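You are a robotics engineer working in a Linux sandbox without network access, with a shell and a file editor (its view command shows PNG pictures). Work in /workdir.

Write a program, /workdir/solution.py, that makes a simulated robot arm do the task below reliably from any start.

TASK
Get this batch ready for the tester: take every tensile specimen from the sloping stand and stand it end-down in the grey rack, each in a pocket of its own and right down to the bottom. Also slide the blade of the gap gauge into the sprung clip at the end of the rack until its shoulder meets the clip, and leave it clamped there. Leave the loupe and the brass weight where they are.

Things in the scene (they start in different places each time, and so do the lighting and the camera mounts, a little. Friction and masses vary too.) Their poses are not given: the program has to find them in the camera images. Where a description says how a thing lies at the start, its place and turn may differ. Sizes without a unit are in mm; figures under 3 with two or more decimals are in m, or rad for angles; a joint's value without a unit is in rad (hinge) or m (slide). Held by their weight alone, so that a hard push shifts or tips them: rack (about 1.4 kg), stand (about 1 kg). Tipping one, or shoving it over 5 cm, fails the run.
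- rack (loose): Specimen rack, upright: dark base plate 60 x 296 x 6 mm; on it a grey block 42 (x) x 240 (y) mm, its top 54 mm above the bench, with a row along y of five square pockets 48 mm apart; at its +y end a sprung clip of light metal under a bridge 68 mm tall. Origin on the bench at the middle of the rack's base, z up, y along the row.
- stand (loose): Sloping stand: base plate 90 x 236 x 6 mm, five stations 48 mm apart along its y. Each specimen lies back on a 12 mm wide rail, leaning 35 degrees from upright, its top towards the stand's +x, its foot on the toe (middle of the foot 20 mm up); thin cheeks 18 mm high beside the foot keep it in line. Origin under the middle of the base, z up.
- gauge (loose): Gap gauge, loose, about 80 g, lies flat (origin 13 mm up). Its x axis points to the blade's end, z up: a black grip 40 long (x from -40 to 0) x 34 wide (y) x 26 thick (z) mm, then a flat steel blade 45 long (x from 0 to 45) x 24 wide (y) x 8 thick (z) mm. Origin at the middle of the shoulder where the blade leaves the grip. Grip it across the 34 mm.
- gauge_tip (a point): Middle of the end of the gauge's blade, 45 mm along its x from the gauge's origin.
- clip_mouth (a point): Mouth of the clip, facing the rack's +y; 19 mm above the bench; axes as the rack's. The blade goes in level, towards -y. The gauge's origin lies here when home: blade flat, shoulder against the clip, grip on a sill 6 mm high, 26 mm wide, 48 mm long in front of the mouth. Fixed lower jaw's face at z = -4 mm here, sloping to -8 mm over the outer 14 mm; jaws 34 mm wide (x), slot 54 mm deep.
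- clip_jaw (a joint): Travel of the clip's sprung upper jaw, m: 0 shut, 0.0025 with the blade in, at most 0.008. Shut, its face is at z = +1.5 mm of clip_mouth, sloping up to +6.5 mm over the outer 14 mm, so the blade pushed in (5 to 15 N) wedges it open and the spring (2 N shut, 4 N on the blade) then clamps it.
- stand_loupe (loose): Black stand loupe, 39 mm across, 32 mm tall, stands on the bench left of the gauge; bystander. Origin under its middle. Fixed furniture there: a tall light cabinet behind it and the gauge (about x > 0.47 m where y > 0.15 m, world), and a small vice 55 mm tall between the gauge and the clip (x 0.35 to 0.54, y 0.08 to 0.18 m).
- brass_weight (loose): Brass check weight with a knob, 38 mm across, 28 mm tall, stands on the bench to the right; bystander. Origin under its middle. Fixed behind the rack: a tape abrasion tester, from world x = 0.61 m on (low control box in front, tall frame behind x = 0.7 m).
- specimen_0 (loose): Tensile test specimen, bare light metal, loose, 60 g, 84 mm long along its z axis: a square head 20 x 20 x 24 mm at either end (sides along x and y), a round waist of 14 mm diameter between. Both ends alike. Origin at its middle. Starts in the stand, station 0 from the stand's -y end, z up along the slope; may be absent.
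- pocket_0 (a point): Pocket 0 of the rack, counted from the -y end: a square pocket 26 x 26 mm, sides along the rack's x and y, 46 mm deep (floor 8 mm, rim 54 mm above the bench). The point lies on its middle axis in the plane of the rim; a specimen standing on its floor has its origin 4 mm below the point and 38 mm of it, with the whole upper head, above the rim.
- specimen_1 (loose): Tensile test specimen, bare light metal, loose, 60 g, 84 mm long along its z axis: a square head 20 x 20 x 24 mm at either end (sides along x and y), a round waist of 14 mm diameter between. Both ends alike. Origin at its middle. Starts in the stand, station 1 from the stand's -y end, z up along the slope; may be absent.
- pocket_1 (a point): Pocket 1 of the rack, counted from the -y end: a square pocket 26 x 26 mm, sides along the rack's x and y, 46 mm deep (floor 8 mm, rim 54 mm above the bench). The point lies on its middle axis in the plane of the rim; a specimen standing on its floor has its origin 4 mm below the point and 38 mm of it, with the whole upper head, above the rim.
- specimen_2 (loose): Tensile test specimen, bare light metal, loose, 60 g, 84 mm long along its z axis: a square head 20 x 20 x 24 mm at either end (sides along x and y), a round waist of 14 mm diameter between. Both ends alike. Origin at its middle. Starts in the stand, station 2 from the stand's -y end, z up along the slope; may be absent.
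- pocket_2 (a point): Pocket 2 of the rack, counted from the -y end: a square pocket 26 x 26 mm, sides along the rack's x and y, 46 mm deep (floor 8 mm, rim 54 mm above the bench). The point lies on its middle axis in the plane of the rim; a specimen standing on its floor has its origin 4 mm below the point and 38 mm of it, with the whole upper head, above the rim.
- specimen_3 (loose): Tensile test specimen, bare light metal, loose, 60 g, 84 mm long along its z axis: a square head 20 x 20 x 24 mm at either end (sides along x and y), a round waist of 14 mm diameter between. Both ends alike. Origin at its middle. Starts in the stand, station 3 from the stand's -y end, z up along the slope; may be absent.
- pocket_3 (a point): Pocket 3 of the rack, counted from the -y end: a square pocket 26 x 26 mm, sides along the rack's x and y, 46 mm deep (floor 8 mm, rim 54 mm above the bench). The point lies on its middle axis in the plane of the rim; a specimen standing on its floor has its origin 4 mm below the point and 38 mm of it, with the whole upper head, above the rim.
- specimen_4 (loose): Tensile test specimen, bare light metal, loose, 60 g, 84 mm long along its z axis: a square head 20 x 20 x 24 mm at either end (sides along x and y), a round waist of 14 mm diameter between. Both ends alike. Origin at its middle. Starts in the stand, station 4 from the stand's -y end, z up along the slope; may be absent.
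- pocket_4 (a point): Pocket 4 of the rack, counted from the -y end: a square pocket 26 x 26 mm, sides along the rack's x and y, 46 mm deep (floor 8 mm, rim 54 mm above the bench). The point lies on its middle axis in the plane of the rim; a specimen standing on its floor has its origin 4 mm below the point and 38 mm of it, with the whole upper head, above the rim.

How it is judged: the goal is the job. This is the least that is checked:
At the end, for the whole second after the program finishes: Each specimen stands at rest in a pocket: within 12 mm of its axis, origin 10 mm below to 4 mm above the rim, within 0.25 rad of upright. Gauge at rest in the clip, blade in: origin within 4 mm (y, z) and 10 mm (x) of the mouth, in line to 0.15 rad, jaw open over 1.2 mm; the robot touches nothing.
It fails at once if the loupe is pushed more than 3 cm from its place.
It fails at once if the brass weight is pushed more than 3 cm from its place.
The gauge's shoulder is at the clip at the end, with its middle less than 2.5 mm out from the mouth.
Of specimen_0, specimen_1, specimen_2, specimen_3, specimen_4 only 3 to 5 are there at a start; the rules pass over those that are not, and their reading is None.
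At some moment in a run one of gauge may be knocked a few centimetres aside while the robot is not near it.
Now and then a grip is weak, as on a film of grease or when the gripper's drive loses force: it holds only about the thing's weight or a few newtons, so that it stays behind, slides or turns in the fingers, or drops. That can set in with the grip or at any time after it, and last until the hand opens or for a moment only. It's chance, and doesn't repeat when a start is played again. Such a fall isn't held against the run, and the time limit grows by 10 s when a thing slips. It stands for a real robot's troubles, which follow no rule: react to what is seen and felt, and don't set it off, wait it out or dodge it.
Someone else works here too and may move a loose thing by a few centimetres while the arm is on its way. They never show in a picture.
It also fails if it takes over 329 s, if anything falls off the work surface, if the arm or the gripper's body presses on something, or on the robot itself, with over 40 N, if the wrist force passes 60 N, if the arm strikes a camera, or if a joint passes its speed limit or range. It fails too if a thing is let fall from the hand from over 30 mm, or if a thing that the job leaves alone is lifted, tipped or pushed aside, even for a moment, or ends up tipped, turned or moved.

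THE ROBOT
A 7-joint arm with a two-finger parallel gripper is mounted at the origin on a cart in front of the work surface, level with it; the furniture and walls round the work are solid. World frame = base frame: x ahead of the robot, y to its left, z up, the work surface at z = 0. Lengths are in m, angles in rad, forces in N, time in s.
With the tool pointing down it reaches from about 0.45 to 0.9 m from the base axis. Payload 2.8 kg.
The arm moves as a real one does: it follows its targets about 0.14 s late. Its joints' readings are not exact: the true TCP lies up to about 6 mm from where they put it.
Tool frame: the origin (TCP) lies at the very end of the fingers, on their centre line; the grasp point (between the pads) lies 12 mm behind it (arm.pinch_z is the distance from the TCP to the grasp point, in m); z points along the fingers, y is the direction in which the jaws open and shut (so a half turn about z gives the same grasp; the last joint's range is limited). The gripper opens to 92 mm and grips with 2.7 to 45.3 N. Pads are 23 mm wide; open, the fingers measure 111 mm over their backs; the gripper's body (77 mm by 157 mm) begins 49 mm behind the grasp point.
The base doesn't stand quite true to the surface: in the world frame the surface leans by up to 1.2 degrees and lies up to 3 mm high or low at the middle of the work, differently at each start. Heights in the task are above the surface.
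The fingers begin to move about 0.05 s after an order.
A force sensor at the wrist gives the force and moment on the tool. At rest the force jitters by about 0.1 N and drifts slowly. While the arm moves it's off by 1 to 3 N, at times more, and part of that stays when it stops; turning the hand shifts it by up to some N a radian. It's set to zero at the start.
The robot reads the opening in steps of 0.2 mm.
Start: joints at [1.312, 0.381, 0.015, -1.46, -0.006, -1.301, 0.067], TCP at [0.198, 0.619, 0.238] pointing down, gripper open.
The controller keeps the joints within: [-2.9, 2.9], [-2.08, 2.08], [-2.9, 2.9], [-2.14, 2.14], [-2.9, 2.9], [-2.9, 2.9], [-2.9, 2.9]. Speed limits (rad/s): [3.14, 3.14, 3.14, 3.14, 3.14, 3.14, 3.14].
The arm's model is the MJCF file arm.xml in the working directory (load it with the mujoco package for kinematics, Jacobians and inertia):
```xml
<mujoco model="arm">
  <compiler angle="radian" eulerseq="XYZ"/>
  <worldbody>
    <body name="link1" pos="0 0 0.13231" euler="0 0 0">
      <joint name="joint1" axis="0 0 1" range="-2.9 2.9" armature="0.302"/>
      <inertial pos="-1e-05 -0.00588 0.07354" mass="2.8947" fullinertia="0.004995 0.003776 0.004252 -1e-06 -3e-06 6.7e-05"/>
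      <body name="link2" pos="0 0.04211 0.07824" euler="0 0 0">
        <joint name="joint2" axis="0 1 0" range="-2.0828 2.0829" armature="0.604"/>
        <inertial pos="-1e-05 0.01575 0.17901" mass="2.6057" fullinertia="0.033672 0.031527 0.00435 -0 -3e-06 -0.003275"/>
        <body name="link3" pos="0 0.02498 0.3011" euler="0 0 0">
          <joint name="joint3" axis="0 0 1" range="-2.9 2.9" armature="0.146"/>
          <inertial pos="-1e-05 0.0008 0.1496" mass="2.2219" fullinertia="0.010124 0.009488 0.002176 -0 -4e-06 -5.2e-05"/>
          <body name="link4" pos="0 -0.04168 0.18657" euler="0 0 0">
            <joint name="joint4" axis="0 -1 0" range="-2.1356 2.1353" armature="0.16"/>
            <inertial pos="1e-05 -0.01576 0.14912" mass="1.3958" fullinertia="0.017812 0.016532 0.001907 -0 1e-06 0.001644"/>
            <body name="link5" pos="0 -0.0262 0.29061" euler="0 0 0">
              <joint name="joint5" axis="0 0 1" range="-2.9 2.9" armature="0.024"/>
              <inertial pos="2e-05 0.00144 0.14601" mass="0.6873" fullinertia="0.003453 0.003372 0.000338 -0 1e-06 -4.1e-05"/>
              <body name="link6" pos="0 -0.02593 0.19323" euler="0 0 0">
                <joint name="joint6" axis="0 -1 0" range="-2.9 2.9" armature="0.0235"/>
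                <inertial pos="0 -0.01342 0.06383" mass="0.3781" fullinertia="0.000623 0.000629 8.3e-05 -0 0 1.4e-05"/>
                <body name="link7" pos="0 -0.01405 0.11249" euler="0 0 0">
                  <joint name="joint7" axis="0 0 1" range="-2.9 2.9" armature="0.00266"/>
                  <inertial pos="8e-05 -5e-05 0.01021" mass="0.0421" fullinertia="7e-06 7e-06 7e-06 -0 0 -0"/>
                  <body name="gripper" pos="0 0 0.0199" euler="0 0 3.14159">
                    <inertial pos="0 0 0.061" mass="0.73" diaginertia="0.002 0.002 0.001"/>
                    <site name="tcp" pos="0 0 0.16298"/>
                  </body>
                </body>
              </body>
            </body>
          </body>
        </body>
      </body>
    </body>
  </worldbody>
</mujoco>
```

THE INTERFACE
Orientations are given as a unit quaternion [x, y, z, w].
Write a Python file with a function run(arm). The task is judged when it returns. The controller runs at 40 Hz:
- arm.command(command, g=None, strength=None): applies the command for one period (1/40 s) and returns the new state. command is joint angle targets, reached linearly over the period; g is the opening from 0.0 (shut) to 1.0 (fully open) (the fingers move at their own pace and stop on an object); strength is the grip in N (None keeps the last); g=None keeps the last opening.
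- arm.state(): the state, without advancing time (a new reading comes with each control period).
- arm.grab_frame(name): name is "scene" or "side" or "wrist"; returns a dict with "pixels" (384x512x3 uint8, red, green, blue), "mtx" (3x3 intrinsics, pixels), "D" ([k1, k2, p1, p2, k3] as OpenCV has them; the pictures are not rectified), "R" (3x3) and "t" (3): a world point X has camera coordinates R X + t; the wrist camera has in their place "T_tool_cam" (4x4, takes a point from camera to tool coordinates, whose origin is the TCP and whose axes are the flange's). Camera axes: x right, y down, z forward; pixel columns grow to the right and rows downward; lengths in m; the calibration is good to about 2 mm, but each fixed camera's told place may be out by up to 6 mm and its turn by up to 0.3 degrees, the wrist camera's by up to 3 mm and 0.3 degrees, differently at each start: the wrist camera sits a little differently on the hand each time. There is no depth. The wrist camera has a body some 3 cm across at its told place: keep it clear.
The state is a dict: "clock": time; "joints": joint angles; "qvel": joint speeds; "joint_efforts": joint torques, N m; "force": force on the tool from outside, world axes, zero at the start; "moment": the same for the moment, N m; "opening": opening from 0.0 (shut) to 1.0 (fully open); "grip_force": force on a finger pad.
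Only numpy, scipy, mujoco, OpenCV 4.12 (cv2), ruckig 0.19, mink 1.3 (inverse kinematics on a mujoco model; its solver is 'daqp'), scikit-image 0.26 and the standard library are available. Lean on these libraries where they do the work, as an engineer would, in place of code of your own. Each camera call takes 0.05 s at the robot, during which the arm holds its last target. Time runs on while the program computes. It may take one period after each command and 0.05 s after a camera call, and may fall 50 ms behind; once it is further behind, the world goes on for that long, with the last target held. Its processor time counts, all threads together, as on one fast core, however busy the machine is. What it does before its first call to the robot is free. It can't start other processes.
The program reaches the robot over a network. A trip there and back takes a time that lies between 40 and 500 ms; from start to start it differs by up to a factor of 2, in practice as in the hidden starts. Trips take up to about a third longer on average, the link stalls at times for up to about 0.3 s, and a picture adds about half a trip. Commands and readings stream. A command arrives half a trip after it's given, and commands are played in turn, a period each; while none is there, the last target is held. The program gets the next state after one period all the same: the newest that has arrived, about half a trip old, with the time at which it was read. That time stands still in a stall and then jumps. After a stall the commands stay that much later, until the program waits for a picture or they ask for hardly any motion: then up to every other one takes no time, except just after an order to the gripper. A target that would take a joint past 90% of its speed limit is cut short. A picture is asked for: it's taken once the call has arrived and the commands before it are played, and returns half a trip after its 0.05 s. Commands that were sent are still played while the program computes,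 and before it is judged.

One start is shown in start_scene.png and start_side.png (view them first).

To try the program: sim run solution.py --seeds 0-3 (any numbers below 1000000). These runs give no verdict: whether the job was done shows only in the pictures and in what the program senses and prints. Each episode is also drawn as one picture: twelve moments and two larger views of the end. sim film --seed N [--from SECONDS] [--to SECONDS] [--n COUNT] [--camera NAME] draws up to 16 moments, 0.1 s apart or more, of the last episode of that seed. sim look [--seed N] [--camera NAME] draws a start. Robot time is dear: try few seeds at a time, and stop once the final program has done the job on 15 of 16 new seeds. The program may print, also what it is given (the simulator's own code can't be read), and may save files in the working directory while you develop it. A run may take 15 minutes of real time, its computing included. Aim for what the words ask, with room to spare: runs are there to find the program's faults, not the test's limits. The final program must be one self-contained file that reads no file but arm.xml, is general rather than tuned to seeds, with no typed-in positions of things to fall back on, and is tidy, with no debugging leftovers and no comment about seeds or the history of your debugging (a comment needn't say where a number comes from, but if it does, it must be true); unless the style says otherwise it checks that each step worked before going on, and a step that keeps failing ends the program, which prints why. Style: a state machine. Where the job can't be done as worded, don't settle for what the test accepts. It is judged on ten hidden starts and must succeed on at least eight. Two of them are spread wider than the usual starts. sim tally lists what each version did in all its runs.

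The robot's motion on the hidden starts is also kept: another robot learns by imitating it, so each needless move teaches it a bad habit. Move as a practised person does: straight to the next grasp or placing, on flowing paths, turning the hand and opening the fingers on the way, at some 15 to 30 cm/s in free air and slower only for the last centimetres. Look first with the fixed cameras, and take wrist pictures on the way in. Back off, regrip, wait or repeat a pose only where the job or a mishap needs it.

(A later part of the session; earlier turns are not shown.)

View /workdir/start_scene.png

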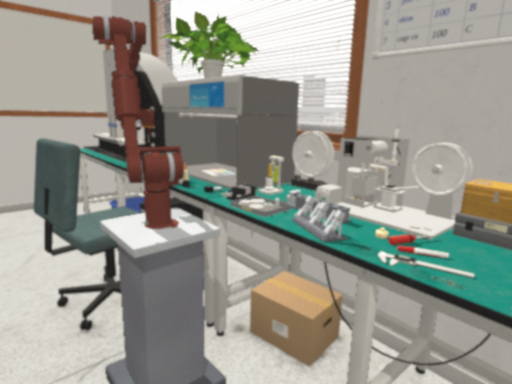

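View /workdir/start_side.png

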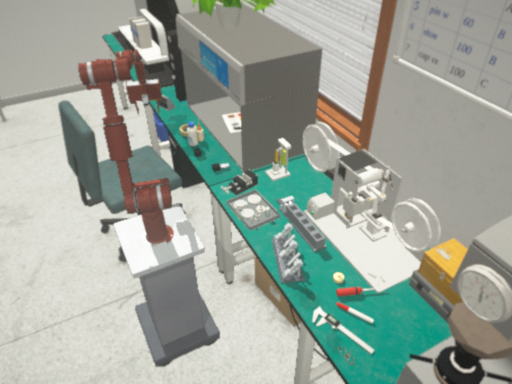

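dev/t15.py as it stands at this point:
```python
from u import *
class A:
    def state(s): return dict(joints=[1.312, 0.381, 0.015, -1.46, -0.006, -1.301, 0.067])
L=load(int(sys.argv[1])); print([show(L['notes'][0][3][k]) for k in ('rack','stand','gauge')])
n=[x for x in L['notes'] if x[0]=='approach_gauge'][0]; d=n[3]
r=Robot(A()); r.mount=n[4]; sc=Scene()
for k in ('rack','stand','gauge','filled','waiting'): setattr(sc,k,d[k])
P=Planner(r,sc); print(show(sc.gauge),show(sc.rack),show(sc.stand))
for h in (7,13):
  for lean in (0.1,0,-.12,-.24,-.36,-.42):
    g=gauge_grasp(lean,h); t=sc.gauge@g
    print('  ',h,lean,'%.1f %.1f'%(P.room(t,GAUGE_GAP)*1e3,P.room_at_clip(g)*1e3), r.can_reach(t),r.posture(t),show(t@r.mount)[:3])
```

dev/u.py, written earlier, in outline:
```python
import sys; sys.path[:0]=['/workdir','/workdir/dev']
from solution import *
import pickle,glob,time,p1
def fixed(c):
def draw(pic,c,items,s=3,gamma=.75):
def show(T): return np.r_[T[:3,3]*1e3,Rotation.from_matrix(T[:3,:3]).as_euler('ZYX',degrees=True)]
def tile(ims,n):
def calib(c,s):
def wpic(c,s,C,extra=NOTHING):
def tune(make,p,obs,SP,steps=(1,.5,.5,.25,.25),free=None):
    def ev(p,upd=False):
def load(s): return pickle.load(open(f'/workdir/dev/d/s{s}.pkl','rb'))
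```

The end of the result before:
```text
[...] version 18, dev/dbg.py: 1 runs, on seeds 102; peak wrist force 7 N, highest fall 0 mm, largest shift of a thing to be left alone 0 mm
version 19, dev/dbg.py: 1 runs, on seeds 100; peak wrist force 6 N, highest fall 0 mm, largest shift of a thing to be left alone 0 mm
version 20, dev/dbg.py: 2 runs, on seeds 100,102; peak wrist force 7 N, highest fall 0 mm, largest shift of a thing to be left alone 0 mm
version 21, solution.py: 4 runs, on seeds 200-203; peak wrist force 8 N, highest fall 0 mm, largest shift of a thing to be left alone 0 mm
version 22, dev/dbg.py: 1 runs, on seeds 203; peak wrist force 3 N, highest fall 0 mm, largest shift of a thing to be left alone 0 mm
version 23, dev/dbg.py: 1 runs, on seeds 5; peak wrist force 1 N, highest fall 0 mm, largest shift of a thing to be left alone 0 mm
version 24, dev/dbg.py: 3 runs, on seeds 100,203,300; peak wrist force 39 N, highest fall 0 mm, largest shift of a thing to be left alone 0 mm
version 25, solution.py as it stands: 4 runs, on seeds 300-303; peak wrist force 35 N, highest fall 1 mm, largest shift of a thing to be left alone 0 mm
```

```bash
cd /workdir && sed -n 300,530p dev/e_job.py
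```

```bash
cd /workdir && python dev/t15.py 300; python - <<E
import sys; sys.path.insert(0,'dev')
from u import *
import glob
for f in sorted(glob.glob('dev/d/s*.pkl')):
    s=int(f.split('/s')[-1][:-4])
    try:
        L=load(s); d=L['notes'][1][3]; e=L['notes'][-1][3]
        print(s,[show(d[k])[[0,1,3]].round().tolist() for k in ('rack','stand','gauge')], [show(e[k])[[0,1,3]].round().tolist() for k in ('rack','stand')])
    except Exception as ex: print(s,ex)
E
ls pics | head -50; ls
```

```text
        self.pocket = self.seat = None
        self.last_held = None       # the tool's pose when something was last felt in the hand
        self.search_y = None        # world y at which to look for a fallen specimen
        self.stray_put_off = False  # the specimens on the stand go first
        self.gauge_fell = False     # so that it may not lie flat on the bench
        self.gauge_home = False
        self.trim = 0.0             # mm to add to the blade's height in the clip
        self.shoved = 0.0           # mm that the arm has moved the rack
        self.rest_force = None      # the wrist force before the last stroke
        self.last_out = np.inf      # mm that the shoulder was out after the last push
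        self.setbacks = Counter()

    def run(self):
        state = self.survey
        while state is not None:
            state = state()

    # -- helpers

    def setback(self, what, allowed=4):
        self.setbacks[what] += 1
        if self.setbacks[what] > allowed:
            raise Abort(f"{what}, {self.setbacks[what]} times")
        print(f"{self.robot.state['clock']:.1f} s: {what}")

    def planner(self):
        return Planner(self.robot, self.scene)

    def travel(self, goal, gap=None, first=None, then=(), **watch):
        """Go to the goal: first straight up (or by the given legs) until clear, then round the cabinet."""
        here = self.robot.target
        if first is None:
            clear = 0.125 + 0.07 * slant(here)
            first = [(at_height(here, clear), 0.2)] if here[2, 3] < clear - 0.015 else []
        start = first[-1][0] if first else here
        legs = [(goal, FAST)]
        before, after = start[1, 3] - PASSAGE[1], goal[1, 3] - PASSAGE[1]
        if before * after < 0:
            share = before / (before - after)
            height = max(PASSAGE[2], (1 - share) * start[2, 3] + share * goal[2, 3])
            twist = (1 - share) * to_coordinates(start)[5] + share * to_coordinates(goal)[5]
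            passage = pose((*PASSAGE[:2], height), twist) @ DOWN       # there is no room to lean here
            legs = [(T, FAST) for T in (*lane(start), passage, *lane(goal), goal)]
        if gap is not None:
            legs[0] += (gap,)
        return self.robot.move(*first, *legs, *then, **watch)

    def overlook(self, y, attempt):
        """A picture from high above the bench near y, from a new side at each attempt."""
        y = y + (0, 0.08, -0.1)[attempt % 3]
        x = 0.41 if y > 0.08 else (0.46, 0.55, 0.5)[attempt % 3]
        self.travel(pose((x, y, 0.25)) @ DOWN, gap=FULL_GAP)
        return self.robot.look()

    def find_again(self, name):
        """The wrist camera did not find the thing where it was: ask the fixed camera."""
        self.setback(f"the {name} is not where it was")
        self.scene.survey(self.robot.look_fixed("side"), name)

    def empty_handed(self, width):
        """A test for the fingers having closed past a thing of this width."""
        def test():
            if self.robot.gap < width - 3 * MM:
                return True
            self.last_held = self.robot.tool
            return False
        return test

    def at_grasp(self):
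        """Whether the thing in the hand has hardly left its place."""
        return distance(self.robot.target, self.grasp) < 15 * MM

    def slack_at_grasp(self):
        return self.robot.state["grip_force"] < 0.75 * self.strength and self.at_grasp()

    def regrip(self, width, gap):
        """Set the thing back, open, and close again. True if the grip is then firm."""
        self.setback("the grip went slack", 8)
        self.robot.move((self.grasp, SLOW), ease=0.2)
        self.robot.release(gap)
        return self.robot.grip(width, self.strength)

    def see_held(self, picture, shape):
        """Update the pose of the thing in the hand, which may have slid or pivoted between the pads."""
        tool = self.robot.tool
        fit = picture.refine(shape, tool @ self.held, IN_HAND)
        pivots = [tool @ PADS @ pose(pitch=angle) @ inv(PADS) @ self.held for angle in np.arange(-15, 16) * 0.1]
        slides = grid(x=(-0.02, 0.02), z=(-0.01, 0.026), step=2 * MM) @ tool[:3, :3].T
        slipped = picture.find(shape, pivots, slides, IN_HAND * (3, 1, 3, 1, 4, 1), keep=4)
        if slipped.good() and slipped.merit > fit.merit + 25:
            fit = slipped
        if fit.good(0.45):
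            self.held = inv(tool) @ fit.pose
        return fit.good(0.45)

    def over_pocket(self, above):
        """The tool's pose with the held specimen so many mm above its pocket's floor."""
        seat = at_height(self.seat, max(self.seat[2, 3], POCKETS[0][2, 3] + above * MM))
        tool = self.scene.rack @ seat @ inv(self.held)
        further = PROBES[self.setbacks[RIM_MET]] * MM if self.crosswise else 0
        return shifted(tool, further * unit(tool[:3, 2] * (1, 1, 0)))

    @property
    def crosswise(self):
        """Whether the specimen lies across the fingers, as when picked up off the bench."""
        return slant(self.held) > 0.6

    @property
    def hover(self):
        """How high (mm) above the floor the specimen waits while the camera finds the pocket."""
        return 66 if self.crosswise else 96

    def in_clip(self, out, above, pitch=0.0):
        """The tool's pose with the gauge's shoulder so many mm out from the mouth and above its level."""
        return self.scene.rack @ HOME @ mm(-out, 0, above + self.trim, pitch=pitch) @ inv(self.held)

    # -- states

    def survey(self):
        if not self.scene.survey(self.robot.look_fixed("side"), "rack", "stand", "gauge"):
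            self.setback("the side camera does not show the rack, the stand and the gauge", 2)
            return self.survey
        return self.choose_work

    def choose_work(self):
        if self.scene.strays and not (self.stray_put_off and self.scene.waiting):
            return self.seek_specimen
        if self.scene.waiting:
            return self.approach_stand
        return self.inspect if self.gauge_home else self.approach_gauge

    # -- states: specimens

    def approach_stand(self):
        """Look from the next specimen's axis; at first from further off, to see all five stations."""
        scene = self.scene
        station, standoff = (max(scene.waiting), 75) if "stand" in scene.measured else (3, 115)
        self.travel(scene.stand @ STATIONS[station] @ mm(z=standoff) @ head_grasp(), gap=HEAD_GAP)
        picture = self.robot.look()
        if not scene.track(picture, "stand"):
            self.find_again("stand")
            return self.approach_stand
        specimens = scene.check_stations(picture)
        if not specimens:
            self.setback("no specimen at the expected station")
            return self.choose_work
        self.station = max(specimens)
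        self.specimen = specimens[self.station]
        self.grasp = self.specimen @ head_grasp()
        return self.grasp_specimen

    def grasp_specimen(self):
        robot, scene = self.robot, self.scene
        self.strength, pace = (CROSSWISE_STRENGTH, 0.5) if self.station is None else (HEAD_STRENGTH, 1.0)
        reached = robot.move((self.grasp @ mm(z=-45), BRISK * pace), (self.grasp @ mm(z=-12), 0.1 * pace),
                             (self.grasp, SLOW * pace), blocked=robot.force_guard(10))
        if not (reached and robot.grip(HEAD_WIDTH, self.strength)):
            self.setback("no firm grip on the specimen")
            robot.release(HEAD_GAP)
            return self.choose_work
        self.held, self.last_held = inv(self.grasp) @ self.specimen, self.grasp
        self.setbacks[RIM_MET] = 0
        if self.station is None:
            scene.strays -= 1
        else:
            scene.clear_station(self.station)
        free = sorted(set(range(5)) - scene.filled)
        self.pocket = free[min(len(scene.waiting) + scene.strays, len(free) - 1)]
        return self.lift_specimen

    def lift_specimen(self):
        """Draw the specimen out along its rail, or up off the bench, and carry it over its pocket."""
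        if self.station is None:
            first = [(shifted(self.grasp, 0.015 * UP), 0.08), (at_height(self.grasp, 0.19), 0.2)]
        else:
            first = [(self.specimen @ mm(-3, 0, 15) @ head_grasp(), 0.1),
                     (self.specimen @ mm(-26, 0, 94) @ head_grasp(), FAST)]
        return self.carry_specimen(first)

    def carry_specimen(self, first=()):
        _, choice = self.planner().seat(self.held, self.pocket)
        if choice is None:
            raise Abort("no free pocket can be reached with the specimen as it sits in the hand")
        self.pocket, self.seat = choice
        lower = [(self.over_pocket(self.hover), 0.1)] if self.crosswise else []
        arrived = self.travel(self.over_pocket(96), first=first, then=lower,
                              lost=self.empty_handed(HEAD_WIDTH), blocked=self.slack_at_grasp)
        return self.regrip_specimen if not arrived and self.at_grasp() else self.aim_specimen

    def regrip_specimen(self):
        return self.lift_specimen if self.regrip(HEAD_WIDTH, HEAD_GAP) else self.regrip_specimen

    def aim_specimen(self):
        robot, scene = self.robot, self.scene
        dropped = self.empty_handed(HEAD_WIDTH)
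        picture = None if dropped() else robot.look()
        if dropped():
            return self.specimen_lost
        before = self.held
        if not self.see_held(picture, SPECIMEN):
            self.setback("the specimen in the hand is not seen clearly")
        picture.blockers += SPECIMEN.at(robot.tool @ self.held)
        end_on = self.crosswise and abs(scene.rack[:3, 1] @ robot.tool[:3, 2]) > 0.5
        if not (scene.track_rack_end_on(picture) if end_on else scene.track(picture, "rack")):
            self.find_again("rack")
            return self.carry_specimen
        if not self.crosswise:
            scene.check_pockets(picture)
        if turn_between(before, self.held) > 0.15 or self.pocket in scene.filled:
            self.setback("the specimen needs lining up afresh")
            return self.carry_specimen
        return self.insert_specimen

    def insert_specimen(self):
        robot, scene = self.robot, self.scene
        dropped, pressing, at = self.empty_handed(HEAD_WIDTH), robot.force_guard(7), self.over_pocket

        def blocked():
            return pressing() or dropped()

        if self.crosswise:      # this grip does not yield: make sure that the foot is in before going on
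            entered = robot.move((at(58), SLOW), (at(38), 0.04), blocked=blocked) and not robot.wait(0.4, blocked)
            down = entered and robot.move((at(0), 0.06), blocked=blocked)
        else:
            down = robot.move((at(90), BRISK), (at(56), BRISK), (at(24), 0.055), (at(0), 0.08), blocked=blocked)
        if not down:
            if dropped():
                return self.specimen_lost
            if (inv(scene.rack @ POCKETS[self.pocket]) @ robot.tool @ self.held)[2, 3] > 30 * MM:
                self.setback(RIM_MET, len(PROBES) - 1)
                robot.move((at(self.hover), 0.1))
```

```text
[array([ 543.53, -349.56,    0.  ,    2.19,    0.  ,    0.  ]), array([ 409.08, -286.19,    0.  ,   -5.38,    0.  ,   -0.  ]), array([377.74, 269.73,  13.  , -13.36,  -0.  ,   0.  ])]
[377.74 269.73  13.   -13.36  -0.     0.  ] [ 526.04 -360.28    2.04    2.13   -0.53   -0.8 ] [ 405.84 -289.24    0.67   -5.72   -0.47   -0.22]
   7 0.1 18.0 1.7 True [ 0.85  0.36 -0.17 -2.08  0.2  -0.78  0.77] [442.15 276.43 144.38]
   7 0 19.1 -inf True [ 1.15  0.41 -0.46 -2.08  0.28 -0.71  0.74] [429.68 279.4  151.86]
   7 -0.12 20.5 -inf True [ 1.49  0.55 -0.8  -2.08  0.48 -0.65  0.64] [413.84 283.16 159.08]
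   7 -0.24 22.0 1.0 True [ 1.75  0.81 -1.11 -2.08  0.86 -0.68  0.39] [397.28 287.09 164.31]
   7 -0.36 -inf 1.7 False [ 1.89  1.37 -1.47 -2.08  1.44 -1.02  0.04] [380.22 291.14 167.46]
   7 -0.42 -inf 1.7 False [ 1.86  1.89 -1.76 -2.08  1.81 -1.46 -0.11] [371.59 293.19 168.25]
   13 0.1 18.0 -inf True [ 0.83  0.35 -0.16 -2.08  0.19 -0.79  0.78] [442.15 276.43 150.38]
   13 0 19.1 -inf True [ 1.14  0.4  -0.45 -2.08  0.26 -0.72  0.76] [429.68 279.4  157.86]
   13 -0.12 20.8 2.7 True [ 1.49  0.53 -0.79 -2.08  0.44 -0.66  0.66] [413.84 283.16 165.08]
   13 -0.24 24.3 2.9 True [ 1.76  0.79 -1.1  -2.08  0.82 -0.68  0.42] [397.28 287.09 170.31]
   13 -0.36 -inf 5.5 False [ 1.89  1.37 -1.49 -2.08  1.44 -1.04  0.03] [380.22 291.14 173.46]
   13 -0.42 -inf 5.5 False [ 1.91  1.56 -1.56 -2.08  1.54 -1.14 -0.01] [371.59 293.19 174.25]
0 [[549.0, -253.0, -5.0], [425.0, -377.0, -1.0], [411.0, 316.0, 16.0]] [[556.0, -256.0, -5.0], [432.0, -378.0, -1.0]]
1 [[556.0, -192.0, 3.0], [428.0, -372.0, -1.0], [378.0, 310.0, 1.0]] [[556.0, -190.0, 4.0], [425.0, -370.0, -1.0]]
10 [[559.0, -268.0, -4.0], [438.0, -416.0, -4.0], [392.0, 274.0, -30.0]] [[563.0, -284.0, -3.0], [435.0, -429.0, -4.0]]
100 [[553.0, -178.0, -4.0], [434.0, -384.0, 5.0], [397.0, 306.0, -15.0]] [[564.0, -178.0, -4.0], [441.0, -384.0, 5.0]]
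102 [[542.0, -251.0, -2.0], [396.0, -386.0, -13.0], [376.0, 318.0, -15.0]] [[543.0, -262.0, -3.0], [403.0, -371.0, -13.0]]
2 [[547.0, -302.0, -4.0], [419.0, -323.0, -10.0], [426.0, 404.0, 16.0]] [[558.0, -325.0, -4.0], [416.0, -333.0, -10.0]]
203 [[572.0, -145.0, 0.0], [419.0, -393.0, -4.0], [445.0, 379.0, 29.0]] [[553.0, -166.0, 0.0], [411.0, -401.0, -4.0]]
3 [[551.0, -235.0, 0.0], [409.0, -349.0, -7.0], [412.0, 316.0, -14.0]] [[542.0, -227.0, -0.0], [411.0, -341.0, -8.0]]
300 [[544.0, -350.0, 2.0], [409.0, -286.0, -5.0], [378.0, 270.0, -13.0]] [[524.0, -387.0, 2.0], [406.0, -289.0, -6.0]]
4 [[560.0, -217.0, -4.0], [401.0, -402.0, -10.0], [412.0, 393.0, -28.0]] [[575.0, -224.0, -12.0], [402.0, -408.0, -10.0]]
5 list index out of range
6 [[565.0, -226.0, -2.0], [423.0, -374.0, -4.0], [416.0, 375.0, -14.0]] [[559.0, -236.0, -3.0], [415.0, -381.0, -4.0]]
7 [[545.0, -300.0, -3.0], [421.0, -384.0, 1.0], [436.0, 300.0, 14.0]] [[550.0, -323.0, -3.0], [427.0, -388.0, 1.0]]
804 [[560.0, -217.0, -4.0], [401.0, -402.0, -10.0], [412.0, 393.0, -28.0]] [[565.0, -203.0, -4.0], [406.0, -405.0, -10.0]]
805 [[558.0, -196.0, -3.0], [396.0, -348.0, -9.0], [385.0, 281.0, -28.0]] [[562.0, -199.0, -2.0], [401.0, -349.0, -9.0]]
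814 [[560.0, -217.0, -4.0], [401.0, -402.0, -10.0], [412.0, 393.0, -28.0]] [[575.0, -224.0, -12.0], [402.0, -408.0, -10.0]]
816 [[565.0, -226.0, -2.0], [423.0, -374.0, -4.0], [416.0, 375.0, -14.0]] [[559.0, -236.0, -3.0], [415.0, -381.0, -4.0]]
817 [[545.0, -300.0, -3.0], [421.0, -384.0, 1.0], [436.0, 300.0, 14.0]] [[557.0, -313.0, -2.0], [425.0, -389.0, 1.0]]
819 [[553.0, -228.0, 2.0], [391.0, -290.0, 11.0], [389.0, 377.0, -13.0]] [[544.0, -252.0, 2.0], [404.0, -312.0, 12.0]]
9 [[553.0, -228.0, 2.0], [391.0, -290.0, 11.0], [389.0, 377.0, -13.0]] [[545.0, -253.0, 2.0], [397.0, -302.0, 10.0]]
900 [[550.0, -252.0, -5.0], [426.0, -376.0, -1.0], [411.0, 317.0, 16.0]] [[552.0, -275.0, -3.0], [432.0, -379.0, -1.0]]
901 [[555.0, -191.0, 4.0], [428.0, -372.0, -1.0], [377.0, 310.0, 0.0]] [[558.0, -190.0, 4.0], [425.0, -373.0, 2.0]]
902 [[547.0, -299.0, -4.0], [422.0, -311.0, -11.0], [425.0, 404.0, 17.0]] [[559.0, -325.0, -5.0], [416.0, -333.0, -10.0]]
903 [[552.0, -235.0, 0.0], [409.0, -349.0, -8.0], [412.0, 329.0, -14.0]] [[543.0, -272.0, 0.0], [409.0, -349.0, -8.0]]
film_20_0.png
film_20_1.png
film_20_2.png
film_22_1.png
film_22_2.png
film_26_1.png
film_26_2.png
film_26_3.png
film_26_4.png
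film_30_3.png
film_30_4.png
film_30_5.png
film_30_6.png
film_34_3.png
film_34_4.png
film_34_5.png
film_34_6.png
film_38_0.png
film_38_1.png
film_38_2.png
film_38_3.png
film_42_0.png
film_42_1.png
film_42_2.png
film_42_3.png
film_46_0.png
film_46_1.png
film_46_2.png
film_46_3.png
film_48_4.png
film_48_5.png
film_51_4.png
film_51_6.png
film_51_7.png
film_54_10.png
film_54_8.png
film_54_9.png
film_56_7.png
film_56_9.png
film_58_7.png
film_58_9.png
film_5_0.png
film_5_1.png
film_5_2.png
film_62_100.png
film_62_101.png
film_62_102.png
film_62_103.png
film_63_102.png
film_64_100.png
arm.xml
dev
pics
solution.py
start_scene.png
start_side.png
```

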